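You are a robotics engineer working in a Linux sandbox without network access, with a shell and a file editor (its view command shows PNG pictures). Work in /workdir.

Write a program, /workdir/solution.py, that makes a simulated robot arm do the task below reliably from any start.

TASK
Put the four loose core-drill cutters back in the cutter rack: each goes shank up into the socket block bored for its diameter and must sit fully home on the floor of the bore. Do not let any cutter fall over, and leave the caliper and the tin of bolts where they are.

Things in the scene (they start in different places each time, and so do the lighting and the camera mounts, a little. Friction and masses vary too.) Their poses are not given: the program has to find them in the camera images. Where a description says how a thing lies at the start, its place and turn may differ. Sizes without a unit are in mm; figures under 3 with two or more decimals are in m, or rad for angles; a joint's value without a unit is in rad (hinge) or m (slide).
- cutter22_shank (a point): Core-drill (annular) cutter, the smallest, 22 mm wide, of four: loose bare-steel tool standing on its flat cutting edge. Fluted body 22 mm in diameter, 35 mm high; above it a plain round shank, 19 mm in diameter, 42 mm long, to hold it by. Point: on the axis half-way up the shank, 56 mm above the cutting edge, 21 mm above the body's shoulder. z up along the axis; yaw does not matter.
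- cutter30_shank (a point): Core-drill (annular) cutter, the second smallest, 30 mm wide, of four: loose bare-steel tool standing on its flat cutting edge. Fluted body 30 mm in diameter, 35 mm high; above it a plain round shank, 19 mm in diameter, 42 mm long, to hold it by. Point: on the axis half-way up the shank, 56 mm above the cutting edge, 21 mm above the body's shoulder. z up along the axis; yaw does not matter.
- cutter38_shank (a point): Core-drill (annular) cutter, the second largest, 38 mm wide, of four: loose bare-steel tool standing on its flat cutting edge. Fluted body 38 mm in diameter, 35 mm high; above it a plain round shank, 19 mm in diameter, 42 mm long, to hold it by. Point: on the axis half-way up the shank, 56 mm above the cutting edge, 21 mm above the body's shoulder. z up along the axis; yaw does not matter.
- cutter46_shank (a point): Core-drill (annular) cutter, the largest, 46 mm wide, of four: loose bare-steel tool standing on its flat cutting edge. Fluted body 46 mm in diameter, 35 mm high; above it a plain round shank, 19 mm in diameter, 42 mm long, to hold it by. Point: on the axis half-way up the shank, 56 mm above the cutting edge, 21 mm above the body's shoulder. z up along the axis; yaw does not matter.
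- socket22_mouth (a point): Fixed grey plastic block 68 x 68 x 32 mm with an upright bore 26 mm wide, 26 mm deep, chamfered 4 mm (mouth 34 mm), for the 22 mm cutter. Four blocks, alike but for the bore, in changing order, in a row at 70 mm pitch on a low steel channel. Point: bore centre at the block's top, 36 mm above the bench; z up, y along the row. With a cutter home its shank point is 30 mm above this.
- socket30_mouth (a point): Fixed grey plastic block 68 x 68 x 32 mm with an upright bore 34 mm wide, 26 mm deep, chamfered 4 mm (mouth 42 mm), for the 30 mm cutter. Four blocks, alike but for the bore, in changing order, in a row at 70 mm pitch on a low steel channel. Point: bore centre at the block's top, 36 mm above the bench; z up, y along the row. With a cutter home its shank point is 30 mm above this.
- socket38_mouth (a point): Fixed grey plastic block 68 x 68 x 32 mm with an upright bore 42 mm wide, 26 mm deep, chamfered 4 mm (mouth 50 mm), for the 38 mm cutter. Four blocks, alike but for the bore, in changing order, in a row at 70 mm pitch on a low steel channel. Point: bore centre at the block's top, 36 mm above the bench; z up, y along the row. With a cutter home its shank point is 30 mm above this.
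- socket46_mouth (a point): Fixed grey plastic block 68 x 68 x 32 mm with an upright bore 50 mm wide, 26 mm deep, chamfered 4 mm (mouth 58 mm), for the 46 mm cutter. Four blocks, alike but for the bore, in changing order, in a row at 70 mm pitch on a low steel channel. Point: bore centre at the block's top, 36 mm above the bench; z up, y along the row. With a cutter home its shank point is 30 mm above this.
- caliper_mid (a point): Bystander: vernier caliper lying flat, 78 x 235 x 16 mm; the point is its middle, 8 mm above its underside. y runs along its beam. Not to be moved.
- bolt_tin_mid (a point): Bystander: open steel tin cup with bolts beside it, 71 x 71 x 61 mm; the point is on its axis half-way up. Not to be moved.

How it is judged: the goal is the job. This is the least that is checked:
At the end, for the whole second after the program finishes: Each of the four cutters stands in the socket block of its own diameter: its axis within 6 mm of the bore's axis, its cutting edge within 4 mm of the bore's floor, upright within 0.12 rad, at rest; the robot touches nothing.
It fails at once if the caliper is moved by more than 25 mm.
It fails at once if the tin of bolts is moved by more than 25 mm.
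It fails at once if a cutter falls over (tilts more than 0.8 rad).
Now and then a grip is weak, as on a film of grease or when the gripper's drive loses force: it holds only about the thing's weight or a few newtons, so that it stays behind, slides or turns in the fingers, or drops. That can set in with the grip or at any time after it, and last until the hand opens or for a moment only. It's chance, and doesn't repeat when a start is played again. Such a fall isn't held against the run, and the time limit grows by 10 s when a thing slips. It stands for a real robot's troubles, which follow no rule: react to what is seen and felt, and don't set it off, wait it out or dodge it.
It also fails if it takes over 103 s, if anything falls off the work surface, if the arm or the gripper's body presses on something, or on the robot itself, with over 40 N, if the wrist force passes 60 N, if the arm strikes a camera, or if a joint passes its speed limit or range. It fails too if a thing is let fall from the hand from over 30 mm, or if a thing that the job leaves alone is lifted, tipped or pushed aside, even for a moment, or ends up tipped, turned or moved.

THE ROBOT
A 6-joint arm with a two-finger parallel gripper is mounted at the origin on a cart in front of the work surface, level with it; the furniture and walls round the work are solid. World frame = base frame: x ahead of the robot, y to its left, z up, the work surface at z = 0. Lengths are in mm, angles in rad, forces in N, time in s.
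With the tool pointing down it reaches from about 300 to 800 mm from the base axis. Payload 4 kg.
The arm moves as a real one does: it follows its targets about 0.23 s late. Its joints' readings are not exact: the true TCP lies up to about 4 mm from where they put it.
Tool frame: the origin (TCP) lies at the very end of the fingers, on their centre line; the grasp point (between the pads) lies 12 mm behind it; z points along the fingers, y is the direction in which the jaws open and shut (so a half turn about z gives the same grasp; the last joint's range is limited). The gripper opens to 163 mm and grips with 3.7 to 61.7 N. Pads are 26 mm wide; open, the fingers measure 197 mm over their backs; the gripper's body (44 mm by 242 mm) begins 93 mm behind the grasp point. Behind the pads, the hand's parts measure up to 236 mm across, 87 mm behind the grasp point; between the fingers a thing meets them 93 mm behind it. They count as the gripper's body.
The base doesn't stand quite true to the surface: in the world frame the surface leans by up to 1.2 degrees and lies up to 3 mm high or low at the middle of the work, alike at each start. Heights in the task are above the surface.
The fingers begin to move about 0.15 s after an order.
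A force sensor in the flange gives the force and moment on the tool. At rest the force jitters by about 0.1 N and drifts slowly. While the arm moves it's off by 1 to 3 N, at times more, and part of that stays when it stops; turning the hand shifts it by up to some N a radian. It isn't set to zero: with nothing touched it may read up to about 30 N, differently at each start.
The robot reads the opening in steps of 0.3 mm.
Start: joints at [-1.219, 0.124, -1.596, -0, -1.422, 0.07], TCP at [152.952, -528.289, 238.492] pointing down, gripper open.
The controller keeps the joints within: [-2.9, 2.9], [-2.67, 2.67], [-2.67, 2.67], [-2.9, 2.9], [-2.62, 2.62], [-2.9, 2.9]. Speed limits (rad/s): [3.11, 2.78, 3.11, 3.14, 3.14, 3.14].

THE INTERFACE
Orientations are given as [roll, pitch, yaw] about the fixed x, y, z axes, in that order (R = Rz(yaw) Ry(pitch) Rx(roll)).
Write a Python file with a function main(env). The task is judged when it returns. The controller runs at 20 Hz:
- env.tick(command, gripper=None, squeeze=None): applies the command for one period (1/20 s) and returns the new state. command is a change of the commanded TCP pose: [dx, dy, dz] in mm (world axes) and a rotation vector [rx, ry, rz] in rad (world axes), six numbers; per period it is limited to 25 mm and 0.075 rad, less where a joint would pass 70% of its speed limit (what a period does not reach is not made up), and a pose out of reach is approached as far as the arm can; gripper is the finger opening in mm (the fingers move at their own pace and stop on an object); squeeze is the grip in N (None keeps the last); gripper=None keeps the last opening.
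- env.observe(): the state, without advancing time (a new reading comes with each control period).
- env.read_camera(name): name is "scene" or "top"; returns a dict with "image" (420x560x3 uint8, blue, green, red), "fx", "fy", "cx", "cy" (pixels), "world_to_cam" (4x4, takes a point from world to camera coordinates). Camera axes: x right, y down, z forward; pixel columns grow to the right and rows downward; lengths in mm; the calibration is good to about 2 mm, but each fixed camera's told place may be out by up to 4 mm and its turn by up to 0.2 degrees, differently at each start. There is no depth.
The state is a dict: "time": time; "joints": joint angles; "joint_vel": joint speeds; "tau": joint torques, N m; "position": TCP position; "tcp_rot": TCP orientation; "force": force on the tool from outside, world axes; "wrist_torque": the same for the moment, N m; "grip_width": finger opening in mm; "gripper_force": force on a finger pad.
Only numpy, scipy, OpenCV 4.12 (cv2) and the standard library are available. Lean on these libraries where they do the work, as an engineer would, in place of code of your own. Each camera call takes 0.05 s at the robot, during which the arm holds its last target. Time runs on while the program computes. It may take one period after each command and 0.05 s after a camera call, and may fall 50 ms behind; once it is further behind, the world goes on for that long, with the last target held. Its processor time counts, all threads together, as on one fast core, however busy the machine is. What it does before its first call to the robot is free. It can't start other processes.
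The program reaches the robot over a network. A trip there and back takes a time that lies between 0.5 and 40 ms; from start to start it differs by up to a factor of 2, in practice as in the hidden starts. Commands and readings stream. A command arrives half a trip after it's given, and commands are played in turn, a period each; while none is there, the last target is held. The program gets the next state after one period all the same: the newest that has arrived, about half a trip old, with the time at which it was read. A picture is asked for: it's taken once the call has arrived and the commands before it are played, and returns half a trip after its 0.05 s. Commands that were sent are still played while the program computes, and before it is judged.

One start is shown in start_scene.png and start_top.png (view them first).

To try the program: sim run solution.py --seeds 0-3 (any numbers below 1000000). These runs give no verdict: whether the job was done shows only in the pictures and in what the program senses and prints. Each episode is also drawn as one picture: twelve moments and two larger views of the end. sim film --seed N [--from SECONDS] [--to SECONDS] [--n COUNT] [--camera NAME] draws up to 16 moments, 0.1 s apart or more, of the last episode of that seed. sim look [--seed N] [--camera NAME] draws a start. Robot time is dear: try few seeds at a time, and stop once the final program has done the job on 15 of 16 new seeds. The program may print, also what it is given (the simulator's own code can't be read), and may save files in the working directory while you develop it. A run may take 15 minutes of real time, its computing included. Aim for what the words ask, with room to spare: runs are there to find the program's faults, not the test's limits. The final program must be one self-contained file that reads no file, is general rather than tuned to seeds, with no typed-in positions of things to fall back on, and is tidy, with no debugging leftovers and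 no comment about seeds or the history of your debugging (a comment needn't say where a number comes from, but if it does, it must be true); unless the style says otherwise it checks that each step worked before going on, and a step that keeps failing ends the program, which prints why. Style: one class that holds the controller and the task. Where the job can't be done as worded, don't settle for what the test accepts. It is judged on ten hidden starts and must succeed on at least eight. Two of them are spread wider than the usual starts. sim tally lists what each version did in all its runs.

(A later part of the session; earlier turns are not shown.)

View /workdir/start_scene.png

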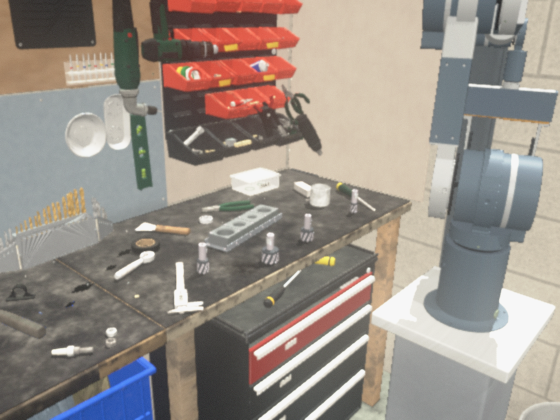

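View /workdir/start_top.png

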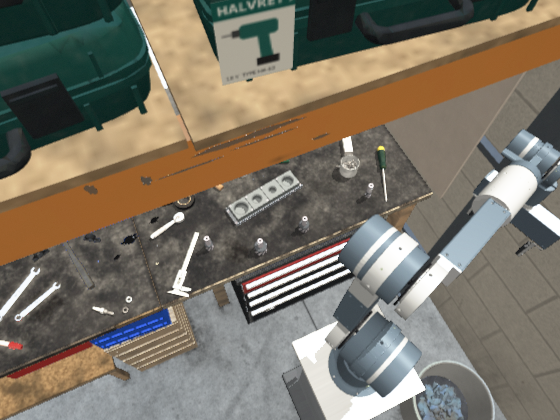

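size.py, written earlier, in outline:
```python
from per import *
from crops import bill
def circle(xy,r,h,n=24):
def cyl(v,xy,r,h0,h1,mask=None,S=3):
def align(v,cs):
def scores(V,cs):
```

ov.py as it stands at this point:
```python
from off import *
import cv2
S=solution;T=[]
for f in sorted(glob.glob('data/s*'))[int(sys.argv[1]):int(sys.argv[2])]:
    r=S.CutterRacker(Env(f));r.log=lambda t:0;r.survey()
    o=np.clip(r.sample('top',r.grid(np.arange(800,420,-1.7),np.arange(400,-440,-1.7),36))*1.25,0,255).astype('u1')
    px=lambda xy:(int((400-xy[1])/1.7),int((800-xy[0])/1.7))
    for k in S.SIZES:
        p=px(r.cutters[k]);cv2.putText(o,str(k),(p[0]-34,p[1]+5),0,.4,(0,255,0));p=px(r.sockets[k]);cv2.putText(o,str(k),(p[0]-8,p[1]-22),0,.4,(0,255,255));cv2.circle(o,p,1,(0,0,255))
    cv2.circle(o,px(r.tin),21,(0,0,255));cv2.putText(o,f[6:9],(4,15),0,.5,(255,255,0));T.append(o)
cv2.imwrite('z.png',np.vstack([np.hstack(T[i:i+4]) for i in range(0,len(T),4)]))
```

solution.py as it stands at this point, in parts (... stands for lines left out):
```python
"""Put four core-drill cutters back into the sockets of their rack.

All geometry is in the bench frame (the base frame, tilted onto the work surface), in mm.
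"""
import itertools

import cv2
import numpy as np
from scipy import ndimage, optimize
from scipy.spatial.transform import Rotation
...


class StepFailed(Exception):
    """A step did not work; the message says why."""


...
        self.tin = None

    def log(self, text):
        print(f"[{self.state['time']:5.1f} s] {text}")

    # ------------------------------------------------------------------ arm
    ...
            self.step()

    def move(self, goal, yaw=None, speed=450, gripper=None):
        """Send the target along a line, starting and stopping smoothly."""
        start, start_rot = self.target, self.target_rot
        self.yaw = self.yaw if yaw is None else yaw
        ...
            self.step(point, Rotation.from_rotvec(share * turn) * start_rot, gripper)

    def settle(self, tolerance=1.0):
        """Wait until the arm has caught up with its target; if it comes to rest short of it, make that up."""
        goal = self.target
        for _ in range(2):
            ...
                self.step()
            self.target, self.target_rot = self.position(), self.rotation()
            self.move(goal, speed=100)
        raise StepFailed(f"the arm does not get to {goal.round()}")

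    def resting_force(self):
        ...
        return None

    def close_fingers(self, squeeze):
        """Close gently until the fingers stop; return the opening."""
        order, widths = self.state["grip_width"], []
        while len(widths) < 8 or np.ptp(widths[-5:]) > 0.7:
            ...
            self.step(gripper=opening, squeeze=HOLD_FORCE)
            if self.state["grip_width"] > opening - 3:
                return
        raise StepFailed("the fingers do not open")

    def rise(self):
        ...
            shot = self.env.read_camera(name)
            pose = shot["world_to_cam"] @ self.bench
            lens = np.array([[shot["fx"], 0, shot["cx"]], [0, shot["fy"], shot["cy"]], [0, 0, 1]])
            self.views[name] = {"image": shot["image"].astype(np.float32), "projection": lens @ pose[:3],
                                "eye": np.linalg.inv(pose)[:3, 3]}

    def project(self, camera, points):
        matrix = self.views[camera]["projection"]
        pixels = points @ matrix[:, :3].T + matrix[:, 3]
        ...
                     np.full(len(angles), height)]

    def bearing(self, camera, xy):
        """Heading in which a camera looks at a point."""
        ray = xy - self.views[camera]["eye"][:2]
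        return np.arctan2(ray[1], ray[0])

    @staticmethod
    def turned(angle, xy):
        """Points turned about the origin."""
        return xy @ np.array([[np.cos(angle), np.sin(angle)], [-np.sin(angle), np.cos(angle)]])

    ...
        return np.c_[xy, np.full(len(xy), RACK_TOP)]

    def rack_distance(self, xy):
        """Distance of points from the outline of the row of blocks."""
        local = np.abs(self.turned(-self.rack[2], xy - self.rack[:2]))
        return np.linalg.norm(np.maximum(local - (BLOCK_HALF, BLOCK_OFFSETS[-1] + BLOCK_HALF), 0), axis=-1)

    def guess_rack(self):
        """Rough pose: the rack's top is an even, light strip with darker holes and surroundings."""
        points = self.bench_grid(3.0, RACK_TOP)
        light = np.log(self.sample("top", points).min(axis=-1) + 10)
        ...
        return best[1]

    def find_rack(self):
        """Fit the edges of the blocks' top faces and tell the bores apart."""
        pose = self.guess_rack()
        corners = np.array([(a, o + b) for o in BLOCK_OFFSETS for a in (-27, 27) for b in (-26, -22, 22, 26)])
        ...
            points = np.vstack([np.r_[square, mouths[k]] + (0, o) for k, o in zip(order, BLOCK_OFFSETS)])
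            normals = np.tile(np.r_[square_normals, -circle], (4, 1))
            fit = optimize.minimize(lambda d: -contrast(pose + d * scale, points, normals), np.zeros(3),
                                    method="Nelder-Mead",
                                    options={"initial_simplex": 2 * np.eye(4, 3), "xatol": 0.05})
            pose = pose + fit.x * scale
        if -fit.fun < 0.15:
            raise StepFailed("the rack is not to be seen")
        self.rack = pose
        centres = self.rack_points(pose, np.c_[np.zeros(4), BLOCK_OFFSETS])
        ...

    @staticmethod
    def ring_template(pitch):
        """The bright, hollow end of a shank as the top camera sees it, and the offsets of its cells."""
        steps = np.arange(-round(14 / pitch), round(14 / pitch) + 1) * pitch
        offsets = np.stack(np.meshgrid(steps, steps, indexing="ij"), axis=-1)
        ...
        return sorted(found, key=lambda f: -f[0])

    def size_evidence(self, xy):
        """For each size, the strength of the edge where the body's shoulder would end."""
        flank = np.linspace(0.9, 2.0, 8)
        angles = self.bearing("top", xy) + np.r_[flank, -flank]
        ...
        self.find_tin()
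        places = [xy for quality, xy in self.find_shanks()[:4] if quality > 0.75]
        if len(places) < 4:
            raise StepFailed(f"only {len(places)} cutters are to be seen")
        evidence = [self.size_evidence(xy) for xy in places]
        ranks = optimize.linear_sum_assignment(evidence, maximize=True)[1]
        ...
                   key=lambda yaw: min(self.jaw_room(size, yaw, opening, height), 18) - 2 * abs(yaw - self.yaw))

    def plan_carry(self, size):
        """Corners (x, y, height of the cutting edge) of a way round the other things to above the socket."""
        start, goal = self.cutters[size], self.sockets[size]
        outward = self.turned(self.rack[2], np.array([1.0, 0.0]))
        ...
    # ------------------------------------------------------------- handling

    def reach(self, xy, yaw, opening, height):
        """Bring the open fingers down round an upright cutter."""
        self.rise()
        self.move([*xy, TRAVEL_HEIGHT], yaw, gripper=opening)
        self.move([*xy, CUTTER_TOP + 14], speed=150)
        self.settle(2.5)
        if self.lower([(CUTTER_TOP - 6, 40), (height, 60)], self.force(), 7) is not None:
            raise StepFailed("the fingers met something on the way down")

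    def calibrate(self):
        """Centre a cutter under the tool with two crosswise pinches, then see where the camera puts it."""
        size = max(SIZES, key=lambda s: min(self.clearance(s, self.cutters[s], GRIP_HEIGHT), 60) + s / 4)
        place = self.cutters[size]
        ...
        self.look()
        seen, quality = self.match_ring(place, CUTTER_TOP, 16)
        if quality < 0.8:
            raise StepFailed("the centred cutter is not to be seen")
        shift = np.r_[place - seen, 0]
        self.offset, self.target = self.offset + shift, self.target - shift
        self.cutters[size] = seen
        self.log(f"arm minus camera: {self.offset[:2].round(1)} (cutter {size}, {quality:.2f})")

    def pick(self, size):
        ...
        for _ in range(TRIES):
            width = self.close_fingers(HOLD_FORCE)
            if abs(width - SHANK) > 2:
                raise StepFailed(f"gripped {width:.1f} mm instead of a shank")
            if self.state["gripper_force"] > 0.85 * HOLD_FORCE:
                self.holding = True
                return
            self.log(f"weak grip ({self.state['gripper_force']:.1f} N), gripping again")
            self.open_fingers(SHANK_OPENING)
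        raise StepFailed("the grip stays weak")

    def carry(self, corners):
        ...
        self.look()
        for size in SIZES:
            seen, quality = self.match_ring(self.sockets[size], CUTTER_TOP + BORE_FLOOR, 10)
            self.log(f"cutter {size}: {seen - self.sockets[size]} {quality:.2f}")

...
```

```bash
cd /workdir; cp solution.py draft1.py; cat > solution.py <<'E'
"""Put four core-drill cutters back into the sockets of their rack.

The top camera finds the rack, the tin and the cutters. The arm is tied to the camera by centring one
cutter between the fingers and seeing where it then stands. The cutters go in smallest first, so one
taken for too small cannot enter its bore unnoticed. Every insertion is felt, and seen at the end.

Lengths are in mm, in the bench frame: the base frame, tilted onto the work surface.
"""
import itertools
from collections import Counter

import cv2
import numpy as np
from scipy import ndimage, optimize, special
from scipy.spatial.transform import Rotation

# The work surface in the base frame, z = a x + b y + c, measured by touching it with the fingertips.
BENCH_PLANE = (-0.0069, 0.0129, 6.1)
SEARCH_X, SEARCH_Y = (400, 850), (-510, 510)

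SIZES = (22, 30, 38, 46)
SHANK, BODY_TOP, CUTTER_TOP = 19, 35, 77
RACK_TOP, BORE_FLOOR, BLOCK_HALF = 36, 10, 34
BLOCK_OFFSETS = np.array([-105.0, -35.0, 35.0, 105.0])
TIN_RADIUS, TIN_TOP = 35.5, 61
CAPTURE = 2.3                 # a cutter further off its bore's axis stops at the mouth, chamfer or not

PERIOD = 0.05
FINGER_THICKNESS, PAD_HALF = 17, 13
YAW_RANGE = (-2.0, 1.15)      # keeps the last joint inside its range, at work and when parked
PARK = (150, -400, 220)       # out of the cameras' way, and clear of the shelving post at any yaw
BASE_CLEARANCE = 400          # moves bend round the arm's own base at this radius
PRESS_DRAG = 0.12             # force felt towards the base per newton of pressing straight down

# Heights of the fingertips.
TRAVEL_HEIGHT = 112           # above every cutter
GRIP_HEIGHT = 42              # on the shank of a cutter that stands on the bench
GAUGE_HEIGHT = 24             # on its body; clears the caliper
HOME_HEIGHT = 56              # the tips get this low round a shank only if the body is well inside its bore
# Heights of a carried cutter's edge.
CARRY_HEIGHT = 45             # over the bench: a short way to fall
CROSS_HEIGHT = 72             # over the rack: clears it however far the shank has slid in the fingers
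OVER_ALL_HEIGHT = 122         # the same for the other cutters, when there is no way round them

SHANK_OPENING, BODY_OPENING = 36, 58
HOLD_FORCE, SLIDING_FORCE = 15, 5
SURE_MARGIN = 8               # lead over the next best ordering of the sizes that needs no gauging
TRIES, TAPS = 4, 8


class StepFailed(Exception):
    """A step did not work; the message says why."""


class CutterRacker:
    def __init__(self, env):
        self.env = env
        self.state = env.observe()
        slope_x, slope_y, height = BENCH_PLANE
        self.tilt = Rotation.from_rotvec([slope_y, -slope_x, 0])
        self.bench = np.eye(4)
        self.bench[:3, :3], self.bench[2, 3] = self.tilt.as_matrix(), height
        self.offset = np.zeros(3)     # where the arm reads a point minus where the top camera sees it
        self.target, self.target_rot = self.position(), self.rotation()
        self.yaw = self.state["tcp_rot"][2]
        self.holding = False
        self.grip_height = GRIP_HEIGHT    # fingertips above the held cutter's edge

        self.views = {}
        self.rack = None              # x, y, yaw
        self.tin = None
        self.sockets = {}             # size -> xy
        self.cutters = {}             # size -> xy
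        self.evidence = {}            # size -> how well that cutter fits each of SIZES
        self.seated = set()
        self.failures = Counter()

        # How likely it is that the bores lie off their seen places by each of these shifts.
        steps = np.arange(-10, 10.1, 0.5)
        self.shifts = self.grid(steps, steps, 0)[..., :2]
        square = (self.shifts ** 2).sum(axis=-1)
        self.shift_prior = np.exp(-square / (2 * 1.5 ** 2)) + 0.04 * np.exp(-square / (2 * 4.0 ** 2))
        self.shift_belief = self.shift_prior.copy()

    def log(self, text):
        print(f"[{self.state['time']:5.1f} s] {text}")

    # ------------------------------------------------------------- geometry

    @staticmethod
    def grid(xs, ys, height):
        return np.stack(np.broadcast_arrays(xs[:, None], ys[None, :], float(height)), axis=-1)

    def bench_grid(self, pitch, height):
        return self.grid(np.arange(*SEARCH_X, pitch), np.arange(*SEARCH_Y, pitch), height)

    @staticmethod
    def rays(angles):
        return np.stack([np.cos(angles), np.sin(angles)], axis=-1)

    def arc(self, centre, radius, height, angles):
        return np.c_[centre + radius * self.rays(angles), np.full(len(angles), height)]

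    @staticmethod
    def turned(angle, xy):
        """Points turned about the origin."""
        return xy @ np.array([[np.cos(angle), np.sin(angle)], [-np.sin(angle), np.cos(angle)]])

    # ------------------------------------------------------------------ arm

    def position(self):
        return self.tilt.inv().apply(self.state["position"] - self.bench[:3, 3]) - self.offset

    def rotation(self):
        return self.tilt.inv() * Rotation.from_euler("xyz", self.state["tcp_rot"])

    def force(self):
        return self.tilt.inv().apply(self.state["force"])

    def step(self, position=None, gripper=None, squeeze=None):
        """One control period, the tool pointing at the bench. Raises if a held cutter is lost."""
        position = self.target if position is None else np.array(position, float)
        rotation = Rotation.from_euler("xyz", [np.pi, 0, self.yaw])
        turn = (rotation * self.target_rot.inv()).as_rotvec()
        command = np.r_[self.tilt.apply(position - self.target), self.tilt.apply(turn)]
        self.state = self.env.tick(command, gripper, squeeze)
        self.target, self.target_rot = position, rotation
        if self.holding and self.state["grip_width"] < SHANK - 3:
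            self.holding = False
            self.step([*self.target[:2], max(self.target[2], self.position()[2] + 6)], gripper=SHANK_OPENING)
            raise StepFailed("the cutter slipped out of the fingers")

    def wait(self, seconds):
        for _ in range(round(seconds / PERIOD)):
            self.step()

    def move(self, goal, yaw=None, speed=400, gripper=None):
        """Send the target along a line, starting and stopping smoothly."""
        path = np.linspace(self.target, goal, 40)
        path[:, :2] *= np.maximum(1, BASE_CLEARANCE / np.linalg.norm(path[:, :2], axis=1, keepdims=True))
        along = np.r_[0, np.cumsum(np.linalg.norm(np.diff(path, axis=0), axis=1))]
        start_yaw = self.yaw
        turn = 0 if yaw is None else yaw - start_yaw
        cruise = max(along[-1] / speed, abs(turn) / 1.3, 2 * PERIOD)
        ramp = np.hanning(11 if cruise > 0.3 else 7)[1:-1]
        rate = np.convolve(np.ones(int(np.ceil(cruise / PERIOD))), ramp)
        for share in np.cumsum(rate) / rate.sum():
            self.yaw = start_yaw + share * turn
            self.step([np.interp(share * along[-1], along, axis) for axis in path.T], gripper)

    def adopt_pose(self):
        """Take the resting arm's pose as the target, since commands are only changes of the target."""
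        self.target, self.target_rot = self.position(), self.rotation()

    def settle(self, tolerance):
        """Wait until the arm has caught up with its target; if it comes to rest short of it, make that up."""
        goal = self.target
        for _ in range(2):
            for _ in range(24):
                if np.linalg.norm(self.position() - goal) < tolerance:
                    return
                self.step()
            self.adopt_pose()
            self.move(goal, speed=100)
        raise StepFailed(f"the arm does not get to {goal.round()}")

    def resting_force(self):
        readings = []
        for _ in range(4):
            self.step()
            readings.append(self.force())
        return np.mean(readings, axis=0)

    def lower(self, stages, zero, limit):
        """Go straight down through (height, speed) stages; return whether a force over the limit stopped it."""
        heights = [self.target[2]]
        for height, speed in stages:
            while heights[-1] > height:
                heights.append(max(height, heights[-1] - speed * PERIOD))
        for height in heights[1:] + heights[-1:] * 14:
            self.step([*self.target[:2], height])
            if np.linalg.norm(self.force() - zero) > limit:
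                self.step([*self.target[:2], self.position()[2] + 0.5])
                return True
            if self.position()[2] < heights[-1] + 1.5:
                break
        return False

    def close_fingers(self):
        """Close gently until the fingers stop; return the opening."""
        order, widths = self.state["grip_width"], []
        while len(widths) < 8 or np.ptp(widths[-5:]) > 0.7:
            order = max(order - 2.5, 0)
            self.step(gripper=order, squeeze=HOLD_FORCE)
            widths.append(self.state["grip_width"])
        self.step(gripper=0)
        return self.state["grip_width"]

    def open_fingers(self, opening):
        self.holding = False
        for _ in range(30):
            self.step(gripper=opening, squeeze=2 * HOLD_FORCE)
            if self.state["grip_width"] > opening - 3:
                return
        raise StepFailed("the fingers do not open")

    def rise(self):
        if self.target[2] < TRAVEL_HEIGHT - 1:
            self.move([*self.target[:2], TRAVEL_HEIGHT], speed=180)

    def park_and_look(self):
        self.rise()
        self.move(PARK)
        self.settle(10)
        self.look()

    # --------------------------------------------------------------- images

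    def look(self):
        for name in ("top", "scene"):
            shot = self.env.read_camera(name)
            pose = shot["world_to_cam"] @ self.bench
            lens = np.array([[shot["fx"], 0, shot["cx"]], [0, shot["fy"], shot["cy"]], [0, 0, 1]])
            self.views[name] = {"image": shot["image"].astype(np.float32), "projection": lens @ pose[:3],
                                "eye": np.linalg.inv(pose)[:3, 3]}

    def project(self, camera, points):
        matrix = self.views[camera]["projection"]
        pixels = points @ matrix[:, :3].T + matrix[:, 3]
        return pixels[..., :2] / pixels[..., 2:]

    def sample(self, camera, points):
        """The colours a camera sees at an array of 3D points."""
        pixels = self.project(camera, points).astype(np.float32).reshape(len(points), -1, 2)
        colours = cv2.remap(self.views[camera]["image"], pixels, None, cv2.INTER_LINEAR,
                            borderMode=cv2.BORDER_REPLICATE)
        return colours.reshape(points.shape)

    def whiteness(self, camera, points):
        """High on steel and light grey; low on the dark bench and on coloured things."""
        return self.sample(camera, points).min(axis=-1)

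    def bearing(self, camera, xy):
        """Heading in which a camera looks at a point."""
        ray = xy - self.views[camera]["eye"][:2]
        return np.arctan2(ray[1], ray[0])

    # --------------------------------------------------------- rack and tin

    def rack_points(self, pose, local):
        return np.c_[pose[:2] + self.turned(pose[2], local), np.full(len(local), RACK_TOP)]

    def rack_distance(self, xy):
        """Distance of points from the outline of the row of blocks."""
        local = np.abs(self.turned(-self.rack[2], xy - self.rack[:2]))
        return np.linalg.norm(np.maximum(local - (BLOCK_HALF, BLOCK_OFFSETS[-1] + BLOCK_HALF), 0), axis=-1)

    def guess_rack(self):
        """Rough pose: the rack's top is an even, light strip with darker holes and surroundings."""
        points = self.bench_grid(3.0, RACK_TOP)
        light = np.log(self.whiteness("top", points) + 10)
        window = self.grid(np.arange(-50, 51) * 3.0, np.arange(-56, 57) * 3.0, 0)[..., :2]
        guesses = []
        for yaw in np.arange(-0.72, 0.73, 0.04):
            across, along = np.moveaxis(self.turned(-yaw, window), -1, 0)
            from_bore = np.hypot(across, (along + 140) % 70 - 35)
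            strip = (abs(across) < BLOCK_HALF) & (abs(along) < 139)
            around = (abs(across) < 58) & (abs(along) < 160) & ~strip
            face, holes, around = (mask / mask.sum() for mask in
                                   (strip & (from_bore > 27), strip & (from_bore < 17), around))
            mean = cv2.filter2D(light, -1, face)
            spread = np.sqrt(np.maximum(cv2.filter2D(light ** 2, -1, face) - mean ** 2, 0))
            score = mean - 0.5 * spread - cv2.filter2D(light, -1, 0.8 * around + 0.2 * holes)
            guesses.append((score.max(), *points.reshape(-1, 3)[score.argmax(), :2], yaw))
        return np.array(max(guesses)[1:])

    def find_rack(self):
        """Fit the edges of the blocks' top faces and tell the bores apart."""
        pose = self.guess_rack()
        image = self.views["top"]["image"]
        corners = np.array([(a, o + b) for o in BLOCK_OFFSETS for a in (-27, 27) for b in (-26, -22, 22, 26)])
        seen = self.sample("top", self.rack_points(pose, corners))
        colour = np.median(seen[np.argsort(seen.min(axis=1))[len(seen) // 4:]], axis=0)
        off_face = np.minimum(abs(image - colour).mean(axis=-1) / colour.mean() * 4, 1)
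        shelf = ndimage.binary_dilation(image.min(axis=-1) < 0.55 * image.max(axis=-1) - 10)
        off_face[shelf] = np.nan

        def contrast(pose, points, normals):
            outer, inner = (ndimage.map_coordinates(off_face, self.project("top", side).T[::-1], order=1)
                            for side in (self.rack_points(pose, points + d * normals) for d in (2, -2)))
            return np.nan_to_num(outer - inner).mean()

        circle = self.rays(np.arange(32) * np.pi / 16)
        side = np.c_[np.full(16, BLOCK_HALF), np.linspace(-30, 30, 16)]
        square = np.vstack([self.turned(k * np.pi / 2, side) for k in range(4)])
        normals = np.tile(np.r_[np.repeat(circle[::8], len(side), axis=0), -circle], (4, 1))
        mouths = [circle * (size / 2 + 5.5) for size in SIZES]
        scale = np.array([1, 1, 0.01])
        for _ in range(3):
            fits = [[contrast(pose, mouth + (0, o), -circle) for mouth in mouths] for o in BLOCK_OFFSETS]
            order = optimize.linear_sum_assignment(fits, maximize=True)[1]
            points = np.vstack([np.r_[square, mouths[k]] + (0, o) for k, o in zip(order, BLOCK_OFFSETS)])
            fit = optimize.minimize(lambda d: -contrast(pose + d * scale, points, normals), np.zeros(3),
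                                    method="Nelder-Mead",
                                    options={"initial_simplex": 3 * np.eye(4, 3), "xatol": 0.05})
            pose = pose + fit.x * scale
        if -fit.fun < 0.15:
            raise StepFailed("the rack is not to be seen")
        self.rack = pose
        centres = self.rack_points(pose, np.c_[np.zeros(4), BLOCK_OFFSETS])
        self.sockets = {SIZES[k]: centre[:2] for k, centre in zip(order, centres)}

    def find_tin(self):
        """The tin is a light cylinder: its outline runs along the far half of the rim and the near half of the foot."""
        points = self.bench_grid(4.0, 0)
        score = np.zeros(points.shape[:2])
        for camera, gap in (("top", 5), ("scene", 9)):
            away = self.bearing(camera, points[..., :2].mean(axis=(0, 1)))
            for angle in (np.arange(12) + 0.5) * np.pi / 6:
                height = TIN_TOP if np.cos(angle) > 0 else 0
                inner, outer = (self.whiteness(camera, points + [*self.rays(away + angle) * radius, height])
                                for radius in (TIN_RADIUS - gap, TIN_RADIUS + gap))
                score += np.clip(np.minimum(inner, 160) - outer, 0, 30) + np.minimum(inner, 120) / 4
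        score[self.rack_distance(points[..., :2]) < TIN_RADIUS - 5] = 0
        self.tin = points.reshape(-1, 3)[ndimage.uniform_filter(score, 3).argmax(), :2]

    # -------------------------------------------------------------- cutters

    def ring_template(self, pitch):
        """The bright, hollow end of a shank as the top camera sees it, and the offsets of its cells."""
        steps = np.arange(-round(14 / pitch), round(14 / pitch) + 1) * pitch
        offsets = self.grid(steps, steps, 0)[..., :2]
        radius = np.linalg.norm(offsets, axis=-1)
        ring = ((radius > 3.2) & (radius < SHANK / 2)).astype(np.float32)
        return cv2.GaussianBlur(ring, (0, 0), 1.6 / pitch), offsets

    def match_ring(self, near, height, reach):
        """The best shank end within reach of a point: its place, its likeness, and how much darker its hole is."""
        pitch = 0.5
        template, offsets = self.ring_template(pitch)
        radius = np.linalg.norm(offsets, axis=-1)
        behind = self.turned(-self.bearing("top", near), offsets)[..., 0] > -2
        clear_of_shank = (radius < 7) | (behind & (radius < 14))
        steps = np.arange(-14 - reach, 14 + reach + pitch / 2, pitch)
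        patch = self.sample("top", self.grid(near[0] + steps, near[1] + steps, height)).mean(axis=-1)
        score = cv2.matchTemplate(patch, template, cv2.TM_CCOEFF_NORMED, mask=clear_of_shank.astype(np.float32))
        score = np.nan_to_num(score, posinf=0)
        xy = near + np.array(np.unravel_index(score.argmax(), score.shape)) * pitch - reach
        rim = self.sample("top", self.arc(xy, 6.3, height, np.arange(12) * np.pi / 6)).mean()
        return xy, score.max(), rim - self.sample("top", np.array([[*xy, height]])).mean()

    def find_shanks(self):
        """Places of the cutters that stand on the bench, the most convincing first."""
        points = self.bench_grid(1.5, CUTTER_TOP)
        light = self.whiteness("top", points)
        template, _ = self.ring_template(1.5)
        score = np.pad(cv2.matchTemplate(light, template, cv2.TM_CCOEFF_NORMED), len(template) // 2)
        peaks = (score == ndimage.maximum_filter(score, 15)) & (score > 0.55) & (cv2.blur(light, (9, 9)) > 90)
        found = []
        for near, rough in zip(points[peaks][:, :2], score[peaks]):
            xy, fine, hole = self.match_ring(near, CUTTER_TOP, 4)
            quality = (rough + fine) / 2 + np.clip(hole, -20, 20) / 200
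            if quality > 0.78 and self.rack_distance(xy) > 5 and np.linalg.norm(xy - self.tin) > TIN_RADIUS + 5:
                found.append((quality, xy))
        return [xy for _, xy in sorted(found, key=lambda f: -f[0])]

    def seen_home(self, size):
        _, likeness, hole = self.match_ring(self.sockets[size], CUTTER_TOP + BORE_FLOOR, 5)
        return likeness > 0.6 and hole > 10

    def size_evidence(self, xy):
        """For each size, the strength of the edge where the body's shoulder would end."""
        flank = np.linspace(0.9, 2.0, 8)
        angles = self.bearing("top", xy) + np.r_[flank, -flank]
        evidence = []
        for size in SIZES:
            inner, outer = (self.sample("top", self.arc(xy, size / 2 + d, BODY_TOP - 2, angles)) for d in (-2, 2))
            shade = (inner - outer).mean(axis=1)
            tint = abs(inner - outer - shade[:, None]).sum(axis=1)
            evidence.append(np.minimum(abs(shade) + 2 * tint, 30).mean())
        return np.array(evidence)

    def assign_sizes(self):
        """Give each loose cutter the size that suits the evidence best; return the sizes still in doubt."""
        loose = [size for size in SIZES if size not in self.seated]
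        totals = {order: sum(self.evidence[old][SIZES.index(new)] for old, new in zip(loose, order))
                  for order in itertools.permutations(loose)}
        best = max(totals, key=totals.get)
        for table in (self.cutters, self.evidence):
            table.update({new: table[old] for old, new in zip(loose, best)})
        rivals = [order for order in totals if totals[order] > totals[best] - SURE_MARGIN]
        return {size for order in rivals for size, other in zip(best, order) if size != other}

    def survey(self):
        self.find_rack()
        self.find_tin()
        places = self.find_shanks()
        if len(places) < len(SIZES):
            raise StepFailed(f"only {len(places)} cutters are to be seen")
        self.cutters = dict(zip(SIZES, places))
        self.evidence = {size: self.size_evidence(xy) for size, xy in self.cutters.items()}
        self.assign_sizes()

    def find_again(self, size):
        """After a mishap, see where this cutter and the other loose ones now stand."""
        places = self.find_shanks()
        for other in set(SIZES) - self.seated - {size}:
            distances = [np.linalg.norm(xy - self.cutters[other]) for xy in places]
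            if min(distances, default=np.inf) < 20:
                self.cutters[other] = places.pop(np.argmin(distances))
        if self.seen_home(size):
            self.mark_seated(size)
        elif places:
            self.cutters[size] = places[0]
        elif self.felt_home(size):
            self.mark_seated(size)
        else:
            raise StepFailed(f"cutter {size} stands neither on the bench nor in its socket; it may have fallen over")

    def mark_seated(self, size):
        self.cutters[size] = self.sockets[size]
        self.seated.add(size)
        self.log(f"cutter {size} is in its socket")

    # ------------------------------------------------------------- planning

    def clearance(self, size, xy, height):
        """Distance from points to everything but this cutter that comes near the given height."""
        gaps = [np.linalg.norm(xy - self.tin, axis=-1) - TIN_RADIUS - 4]
        for other, place in self.cutters.items():
            if other != size:
                shoulder = BODY_TOP + BORE_FLOOR * (other in self.seated)
                gaps.append(np.linalg.norm(xy - place, axis=-1) - (other if height < shoulder + 4 else SHANK) / 2)
        if height < RACK_TOP + 4:
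            gaps.append(self.rack_distance(xy))
        return np.min(gaps, axis=0)

    def choose_yaw(self, size, xy, opening, height):
        """A yaw that leaves the open fingers room round a cutter and needs little turning, and that room."""
        outline = np.array([(x, side * (opening / 2 + y)) for x in (-PAD_HALF, 0, PAD_HALF)
                            for y in (0, FINGER_THICKNESS) for side in (-1, 1)])
        yaws = np.linspace(*YAW_RANGE, 37)
        rooms = np.array([self.clearance(size, xy + self.turned(yaw, outline), height).min() for yaw in yaws])
        best = np.argmax(np.minimum(rooms, 18) - 2 * abs(yaws - self.yaw))
        return yaws[best], rooms[best]

    def plan_carry(self, size):
        """Corners (x, y, height of the cutting edge) of a way round the other things to above the socket."""
        start, goal = self.cutters[size], self.sockets[size]
        across = self.rays(self.rack[2])
        gate = goal + np.copysign(BLOCK_HALF + size / 2 + 8, across @ (start - goal)) * across
        detours = self.grid(np.arange(-120, 121, 15.0), np.arange(-240, 241, 15.0), 0)[..., :2].reshape(-1, 2)
        vias = (start + gate) / 2 + detours
        routes = np.stack(np.broadcast_arrays(start, vias, gate, goal), axis=1)
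        legs = np.diff(routes, axis=1)
        points = routes[:, :-1, None] + np.linspace(0, 1, 25)[:, None] * legs[:, :, None]
        room = self.clearance(size, points, GRIP_HEIGHT).min(axis=(1, 2))
        beside_rack = self.rack_distance(points[:, :2]).min(axis=(1, 2)) - size / 2
        cost = (np.linalg.norm(legs, axis=-1).sum(axis=1) + 0.01 * np.linalg.norm(detours, axis=1)
                + 20 * np.maximum(40 - room, 0) + 4 * np.maximum(6 - beside_rack, 0))
        best = cost.argmin()
        if room[best] < 32:
            return [(*start, OVER_ALL_HEIGHT), (*goal, OVER_ALL_HEIGHT), (*goal, CROSS_HEIGHT)]
        corners = [start, vias[best], gate] if detours[best].any() else [start, gate]
        if beside_rack[best] < 5:
            return [(*xy, CROSS_HEIGHT) for xy in corners + [goal]]
        return [(*xy, CARRY_HEIGHT) for xy in corners] + [(*gate, CROSS_HEIGHT), (*goal, CROSS_HEIGHT)]

    def entry_chance(self, shift):
        """For each shift the bore may have, the chance that a cutter held at the given shift goes in."""
        return special.expit((CAPTURE - np.linalg.norm(self.shifts - shift, axis=-1)) / 0.35)

    def best_shift(self):
        chances = ndimage.convolve(self.shift_belief, self.entry_chance(0)[12:-12, 12:-12], mode="constant")
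        return self.shifts.reshape(-1, 2)[chances.argmax()]

    def note_miss(self, shift, felt):
        """A cutter stopped on the rim: the bore is elsewhere, probably where the sideways force points."""
        outward = self.target[:2] / np.linalg.norm(self.target[:2])
        lean = felt[:2] / max(felt[2], 8) + PRESS_DRAG * outward
        lean /= max(np.linalg.norm(lean), 0.12)
        towards = self.shifts - shift
        agreement = towards @ lean / (np.linalg.norm(towards, axis=-1) + 0.1)
        self.shift_belief *= (1 - self.entry_chance(shift)) * np.exp(1.5 * agreement)

    def note_entry(self, shift):
        """Keep what was learnt for the next bore, less sharply."""
        belief = ndimage.gaussian_filter(self.shift_belief * self.entry_chance(shift), 2)
        self.shift_belief = belief / belief.sum() + 0.15 * self.shift_prior / self.shift_prior.sum()

    # ------------------------------------------------------------- handling

    def reach(self, xy, yaw, opening, height, top=CUTTER_TOP):
        """Bring the open fingers down round an upright cutter."""
        self.rise()
        self.move([*xy, TRAVEL_HEIGHT], yaw, gripper=opening)
        self.move([*xy, top + 14], speed=150)
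        self.settle(2.5)
        if self.lower([(top - 6, 30), (height, 50)], self.force(), 7):
            raise StepFailed("the fingers met something on the way down")

    def pinch(self, opening):
        """Close on what stands between the fingers, which centres it, and open again; return its width."""
        width = self.close_fingers()
        self.open_fingers(opening)
        return width

    def calibrate(self):
        """Centre a cutter under the tool with two crosswise pinches, then see where the camera puts it."""
        rooms = {size: self.clearance(size, xy, GRIP_HEIGHT) for size, xy in self.cutters.items()}
        # Best is one near the rack, wide enough to slide without rocking, with room to turn the hand.
        size = min(SIZES, key=lambda s: (np.linalg.norm(self.cutters[s] - self.rack[:2]) - 7 * s
                                         + 25 * max(60 - rooms[s], 0)))
        place, opening = self.cutters[size], np.clip(2 * (rooms[size] - 30), 46, 60)
        self.move([*place, TRAVEL_HEIGHT], -np.pi / 2, gripper=opening)
        self.wait(0.9)
        self.adopt_pose()
        self.reach(place, self.yaw, opening, GRIP_HEIGHT)
        widths = [self.pinch(opening)]
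        self.move(self.target, 0)
        self.wait(0.2)
        widths.append(self.pinch(opening))
        if abs(np.array(widths) - SHANK).max() > 2:
            raise StepFailed(f"pinched {widths[0]:.1f} and {widths[1]:.1f} mm instead of a shank")
        self.park_and_look()
        seen = min(self.find_shanks(), key=lambda xy: np.linalg.norm(xy - place), default=np.inf)
        if np.linalg.norm(seen - place) > 25:
            raise StepFailed("the centred cutter is not to be seen")
        shift = np.r_[place - seen, 0]
        self.offset, self.target = self.offset + shift, self.target - shift
        self.cutters[size] = seen
        self.log(f"the arm reads {self.offset[0]:+.1f}, {self.offset[1]:+.1f} mm from the camera")

    def gauge_room(self, size):
        return self.choose_yaw(size, self.cutters[size], BODY_OPENING, GAUGE_HEIGHT)[1]

    def gauge(self, size):
        """Measure the body of a loose cutter with the fingers."""
        yaw, _ = self.choose_yaw(size, self.cutters[size], BODY_OPENING, GAUGE_HEIGHT)
        self.reach(self.cutters[size], yaw, BODY_OPENING, GAUGE_HEIGHT)
        width = self.pinch(BODY_OPENING)
        fits = abs(np.array(SIZES) - width) < 3.5
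        if not fits.any():
            raise StepFailed(f"gauged {width:.1f} mm, which is no cutter's width")
        self.evidence[size] = self.evidence[size] + 1000 * fits
        self.log(f"the cutter taken for {size} mm gauges {width:.1f} mm")

    def settle_sizes(self):
        """Gauge cutters until the sizes are beyond doubt, as far as the fingers have room."""
        for _ in SIZES:
            doubtful = [size for size in self.assign_sizes() if self.gauge_room(size) > 4]
            if not doubtful:
                return
            self.gauge(max(doubtful, key=self.gauge_room))

    def pick(self, size):
        yaw, _ = self.choose_yaw(size, self.cutters[size], SHANK_OPENING, GRIP_HEIGHT)
        self.reach(self.cutters[size], yaw, SHANK_OPENING, GRIP_HEIGHT)
        for _ in range(TRIES):
            width = self.close_fingers()
            if abs(width - SHANK) > 2:
                raise StepFailed(f"gripped {width:.1f} mm instead of a shank")
            if self.state["gripper_force"] > 0.85 * HOLD_FORCE:
                self.holding, self.grip_height = True, GRIP_HEIGHT
                return
            self.log(f"the grip on cutter {size} is weak ({self.state['gripper_force']:.1f} N); gripping again")
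            self.open_fingers(SHANK_OPENING)
        raise StepFailed("the grip stays weak")

    def carry(self, corners, speed=180):
        for x, y, edge in corners:
            self.move([x, y, edge + self.grip_height], speed=speed)

    def lower_cutter(self, stages, zero):
        """Lower the held cutter through (height of its edge, speed) stages until it touches something."""
        return self.lower([(edge + self.grip_height, speed) for edge, speed in stages], zero, 4.5)

    def slide_down(self, zero):
        """Slide a loose grip down the shank: the tips get to home height unless the body is still outside."""
        self.step(squeeze=SLIDING_FORCE)
        self.wait(0.2)
        self.lower([(BORE_FLOOR + GRIP_HEIGHT - 2, 14)], zero, 20)
        self.step(squeeze=HOLD_FORCE)

    def insert(self, size):
        """Lower the held cutter to the floor of its bore, tapping round for it if need be; return whether it is in."""
        socket = self.sockets[size]
        for tap in range(TAPS):
            shift = self.best_shift()
            if tap or shift.any():
                self.move([*(socket + shift), self.target[2] - 2], speed=60)
            self.settle(2)
            zero = self.resting_force()
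            self.lower_cutter([(RACK_TOP + 7, 40), (RACK_TOP - 3, 13), (BORE_FLOOR + 4, 25), (BORE_FLOOR - 4, 10)], zero)
            edge = self.position()[2] - self.grip_height
            # A stop at an odd height, or again and again, may be the floor, the shank having slid in the fingers.
            if self.position()[2] > HOME_HEIGHT and (abs(edge - RACK_TOP) > 1.5 or tap == 3):
                self.log(f"cutter {size} stops {edge - BORE_FLOOR:.0f} mm high; sliding the fingers down its shank")
                self.slide_down(zero)
            if self.position()[2] < HOME_HEIGHT:
                self.note_entry(shift)
                return True
            self.note_miss(self.position()[:2] - socket, self.resting_force() - zero)
            self.grip_height = self.position()[2] - RACK_TOP
            self.log(f"cutter {size} meets the rim at {shift[0]:+.1f}, {shift[1]:+.1f} mm")
            self.move(self.target + (0, 0, 10), speed=60)
        return False

    def put_back(self, corners):
        """Return the held cutter to where it came from."""
        self.carry(corners[::-1])
        self.settle(2)
        self.lower_cutter([(8, 35), (-8, 12)], self.resting_force())
        self.open_fingers(SHANK_OPENING)

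    def felt_home(self, size):
        """Whether the fingers find a shank over the socket, at the height of a seated cutter's."""
        yaw, _ = self.choose_yaw(size, self.sockets[size], SHANK_OPENING, GRIP_HEIGHT + BORE_FLOOR)
        self.reach(self.sockets[size], yaw, SHANK_OPENING, GRIP_HEIGHT + BORE_FLOOR, CUTTER_TOP + BORE_FLOOR)
        return abs(self.pinch(SHANK_OPENING) - SHANK) < 2

    def transfer(self, size):
        corners = self.plan_carry(size)
        self.pick(size)
        self.carry(corners)
        if self.insert(size):
            self.open_fingers(SHANK_OPENING)
            self.mark_seated(size)
            return
        self.put_back(corners)
        if self.gauge_room(size) > 4:
            self.gauge(size)
        else:
            self.evidence[size][SIZES.index(size)] -= 30
        self.assign_sizes()
        self.shift_belief = self.shift_prior.copy()
        self.count_failure(f"cutter {size}", "it does not go into its bore")

    # ------------------------------------------------------------------ job

    def count_failure(self, step, reason):
        self.failures[step] += 1
        if self.failures[step] >= TRIES:
            raise StepFailed(f"{step} failed {TRIES} times, last because {reason}")
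        self.log(f"{step}: {reason}; trying again")

    def back_off(self, step, reason):
        """After a failed step, let go of anything that is not lifted, withdraw and take new pictures."""
        if self.holding:
            raise StepFailed(f"{step}: {reason}, with a cutter in the hand")
        self.open_fingers(max(SHANK_OPENING, self.state["grip_width"]))
        self.count_failure(step, reason)
        self.park_and_look()

    def prepare(self):
        self.look()
        while True:
            try:
                self.survey()
                self.calibrate()
                self.settle_sizes()
                return
            except StepFailed as reason:
                self.back_off("measuring", reason)

    def run(self):
        self.prepare()
        while len(self.seated) < len(SIZES):
            size = min(set(SIZES) - self.seated)
            try:
                self.transfer(size)
            except StepFailed as reason:
                self.back_off(f"cutter {size}", reason)
                self.find_again(size)
        self.park_and_look()
        missing = [size for size in SIZES if not (self.seen_home(size) or self.felt_home(size))]
        if missing:
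            raise StepFailed(f"no cutter is found home in the sockets {missing}")
        self.log("all four cutters are home")


def main(env):
    racker = CutterRacker(env)
    try:
        racker.run()
    except StepFailed as reason:
        racker.log(f"giving up: {reason}")
    if not racker.holding:
        racker.rise()
    racker.wait(0.5)
E
cat > off2.py <<'E'
from off import *
import cv2,draft1
from size import L
for i,f in enumerate(sorted(glob.glob('data/s*'))):
    o=draft1.CutterRacker(Env(f));o.log=lambda t:0;o.survey()
    r=solution.CutterRacker(Env(f));t=time.process_time();r.look();r.survey();t=time.process_time()-t
    same=all(np.allclose(r.cutters[k],o.cutters[k],atol=1) and np.allclose(r.sockets[k],o.sockets[k],atol=1) for k in solution.SIZES)
    d=r.assign_sizes()
    print(i,round(t,2),same,r.rack-o.rack,r.tin-o.tin,len(r.find_shanks()),d,[round(r.gauge_room(k)) for k in d],[int(r.plan_carry(k)[0][2]) for k in solution.SIZES],[round(r.choose_yaw(k,r.cutters[k],36,42)[1]) for k in solution.SIZES],any(r.seen_home(k) for k in solution.SIZES))
E
python3 off2.py; sed -i 's/r.survey()/r.look();r.survey()/' ov.py; python3 ov.py 24 56
```

View /workdir/z.png

```text
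0 0.54 True [-0.   -0.02  0.  ] [ 1. -6.] 4 set() [] [45, 45, 45, 45] [164, 67, 67, 76] False
1 0.52 True [-0.   -0.04 -0.  ] [ 4. -3.] 4 set() [] [45, 45, 45, 45] [74, 153, 105, 74] False
2 0.55 True [-0.04  0.04  0.  ] [ 0. -1.] 4 set() [] [45, 72, 72, 45] [19, 19, 203, 141] False
3 0.56 True [-0.01 -0.03 -0.  ] [8. 1.] 4 set() [] [45, 45, 45, 45] [46, 18, 169, 46] False
4 0.58 True [-0.01 -0.02 -0.  ] [ 24. -26.] 5 set() [] [45, 45, 122, 45] [61, 265, 61, 29] False
5 0.64 True [-0.02 -0.01  0.  ] [ 35. -26.] 5 set() [] [45, 45, 45, 45] [62, 100, 134, 62] False
6 0.57 True [ 0.   -0.02  0.  ] [6. 1.] 4 set() [] [45, 72, 122, 45] [99, 19, 99, 236] False
7 0.54 True [-0.05  0.01  0.  ] [2. 0.] 5 set() [] [45, 45, 45, 45] [43, 143, 143, 43] False
8 0.58 True [-0.05  0.01  0.  ] [ 8. -3.] 6 set() [] [45, 45, 45, 45] [209, 54, 97, 97] False
9 0.61 True [ 0.02 -0.01 -0.  ] [ 33. -24.] 5 set() [] [45, 45, 72, 72] [74, 74, 92, 92] False
10 0.57 True [-0.06 -0.01 -0.  ] [9. 1.] 5 set() [] [45, 45, 45, 45] [32, 32, 201, 56] False
11 0.55 True [-0.01  0.02 -0.  ] [ 7. -5.] 4 set() [] [45, 45, 45, 45] [42, 42, 148, 20] False
12 0.62 True [ 0.   -0.01 -0.  ] [ 4. -3.] 6 set() [] [45, 45, 45, 72] [135, 135, 108, 108] False
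13 0.57 True [-0.02  0.01  0.  ] [ 5. -4.] 4 set() [] [45, 45, 45, 45] [57, 99, 99, 192] False
14 0.62 True [-0.    0.01  0.  ] [6. 2.] 6 set() [] [45, 45, 45, 45] [31, 31, 84, 149] False
15 0.68 True [-0.02  0.01 -0.  ] [ 5. -3.] 5 set() [] [45, 45, 45, 45] [85, 93, 85, 93] False
16 0.64 True [-0.03 -0.01  0.  ] [ 5. -2.] 4 set() [] [45, 45, 45, 45] [102, 63, 108, 63] False
17 0.53 True [-0.05  0.04  0.  ] [ 4. -3.] 4 set() [] [45, 45, 45, 45] [72, 124, 124, 72] False
18 0.55 True [-0.13  0.05 -0.  ] [ 2. -6.] 4 set() [] [45, 45, 45, 45] [92, 82, 82, 70] False
19 0.55 True [-0.04 -0.02 -0.  ] [ 31. -25.] 4 set() [] [45, 45, 45, 45] [165, 61, 61, 86] False
20 0.52 True [-0.03 -0.02 -0.  ] [ 7. -4.] 4 {22, 30} [28, 32] [45, 45, 45, 45] [33, 33, 26, 48] False
21 0.61 True [-0.02 -0.09  0.  ] [ 6. -2.] 5 set() [] [45, 45, 45, 45] [108, 90, 90, 125] False
22 0.56 True [-0.06  0.    0.  ] [ 4. -1.] 4 set() [] [45, 45, 45, 72] [78, 64, 64, 154] False
23 0.49 True [ 0. -0.  0.] [ 4. -7.] 4 set() [] [45, 45, 45, 45] [104, 97, 73, 73] False
24 0.62 True [-0.01  0.02  0.  ] [ 5. -1.] 5 set() [] [45, 45, 45, 45] [89, 54, 54, 89] False
25 0.57 True [ 0.02 -0.01  0.  ] [ 31. -29.] 5 set() [] [45, 45, 45, 45] [73, 239, 63, 179] False
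26 0.57 True [-0.01 -0.01  0.  ] [7. 0.] 5 set() [] [45, 45, 45, 45] [78, 115, 78, 162] False
27 0.54 True [-0.06  0.01  0.  ] [ 5. -4.] 5 set() [] [45, 45, 45, 72] [128, 127, 127, 58] False
28 0.68 True [-0.02 -0.    0.  ] [4. 1.] 6 set() [] [45, 45, 45, 45] [77, 164, 77, 149] False
29 0.53 True [ 0.    0.01 -0.  ] [ 8. -7.] 4 set() [] [45, 45, 45, 45] [63, 194, 63, 63] False
30 0.56 True [-0.08 -0.05  0.  ] [ 3. -4.] 5 set() [] [45, 45, 45, 45] [41, 118, 231, 41] False
31 0.66 True [ 0.02 -0.04  0.  ] [ 6. -1.] 5 {38, 46, 22} [50, 22, 76] [45, 45, 45, 45] [86, 126, 86, 126] False
32 0.6 True [-0.07  0.03  0.  ] [ 30. -28.] 5 set() [] [72, 45, 122, 122] [46, 46, 119, 100] False
33 0.64 True [-0.  0.  0.] [ 2. -1.] 4 set() [] [45, 45, 45, 45] [134, 71, 71, 134] False
34 0.57 False [ 0.69 -0.09  0.  ] [ 2. -1.] 5 set() [] [45, 45, 45, 45] [119, 45, 281, 45] False
35 0.55 True [-0.01 -0.04  0.  ] [ 4. -1.] 4 set() [] [45, 45, 45, 45] [42, 75, 75, 119] False
36 0.62 True [-0.02 -0.01  0.  ] [ 4. -2.] 5 set() [] [45, 45, 45, 45] [177, 78, 78, 40] False
37 0.54 True [-0.07 -0.02  0.  ] [6. 1.] 4 set() [] [45, 45, 45, 72] [18, 46, 46, 18] False
38 0.63 True [-0.03  0.01 -0.  ] [ 29. -24.] 5 set() [] [45, 45, 45, 45] [175, 227, 89, 175] False
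39 0.6 True [-0.02 -0.01 -0.  ] [ 7. -4.] 4 set() [] [45, 45, 45, 45] [20, 20, 109, 86] False
40 0.61 True [-0.15  0.    0.  ] [6. 3.] 6 set() [] [45, 45, 45, 45] [72, 72, 118, 71] False
41 0.6 True [-0.03 -0.03 -0.  ] [ 7. -6.] 5 set() [] [45, 45, 45, 45] [25, 45, 45, 90] False
42 0.65 True [ 0.04 -0.06  0.  ] [ 4. -2.] 4 set() [] [45, 45, 45, 45] [56, 73, 134, 56] False
43 0.58 True [-0.03 -0.    0.  ] [ 0. -1.] 5 set() [] [45, 45, 45, 45] [85, 85, 151, 62] False
44 0.54 True [0.02 0.   0.  ] [ 5. -4.] 4 set() [] [122, 45, 45, 122] [54, 99, 164, 54] False
45 0.52 True [-0.01  0.01 -0.  ] [ 5. -6.] 4 set() [] [45, 45, 45, 72] [90, 82, 82, 37] False
46 0.61 True [-0.05 -0.01  0.  ] [ 3. -4.] 5 set() [] [45, 45, 45, 45] [27, 203, 27, 22] False
47 0.56 True [-0.01 -0.02  0.  ] [2. 0.] 4 set() [] [45, 45, 45, 45] [125, 162, 46, 46] False
48 0.59 True [0.01 0.02 0.  ] [ 6. -2.] 4 set() [] [72, 72, 45, 45] [69, 45, 217, 72] False
49 0.55 True [-0.05  0.01 -0.  ] [4. 3.] 4 set() [] [45, 45, 45, 45] [58, 85, 163, 85] False
50 0.54 True [ 0.11 -0.02  0.  ] [ 5. -5.] 4 set() [] [45, 72, 45, 122] [92, 181, 181, 92] False
51 0.63 True [-0.05  0.02  0.  ] [2. 1.] 5 set() [] [45, 45, 45, 45] [19, 107, 61, 61] False
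52 0.55 True [-0.18  0.1  -0.  ] [ 1. -6.] 4 {22, 30} [18, 27] [45, 122, 45, 45] [141, 54, 54, 311] False
53 0.53 True [ 0.01  0.   -0.  ] [5. 3.] 4 set() [] [45, 45, 45, 45] [72, 111, 90, 90] False
54 0.63 True [-0.04 -0.02  0.  ] [ 1. -8.] 4 set() [] [45, 45, 45, 45] [100, 71, 71, 100] False
55 0.57 True [-0.03  0.    0.  ] [ 27. -22.] 4 set() [] [45, 45, 45, 45] [104, 72, 104, 168] False
```

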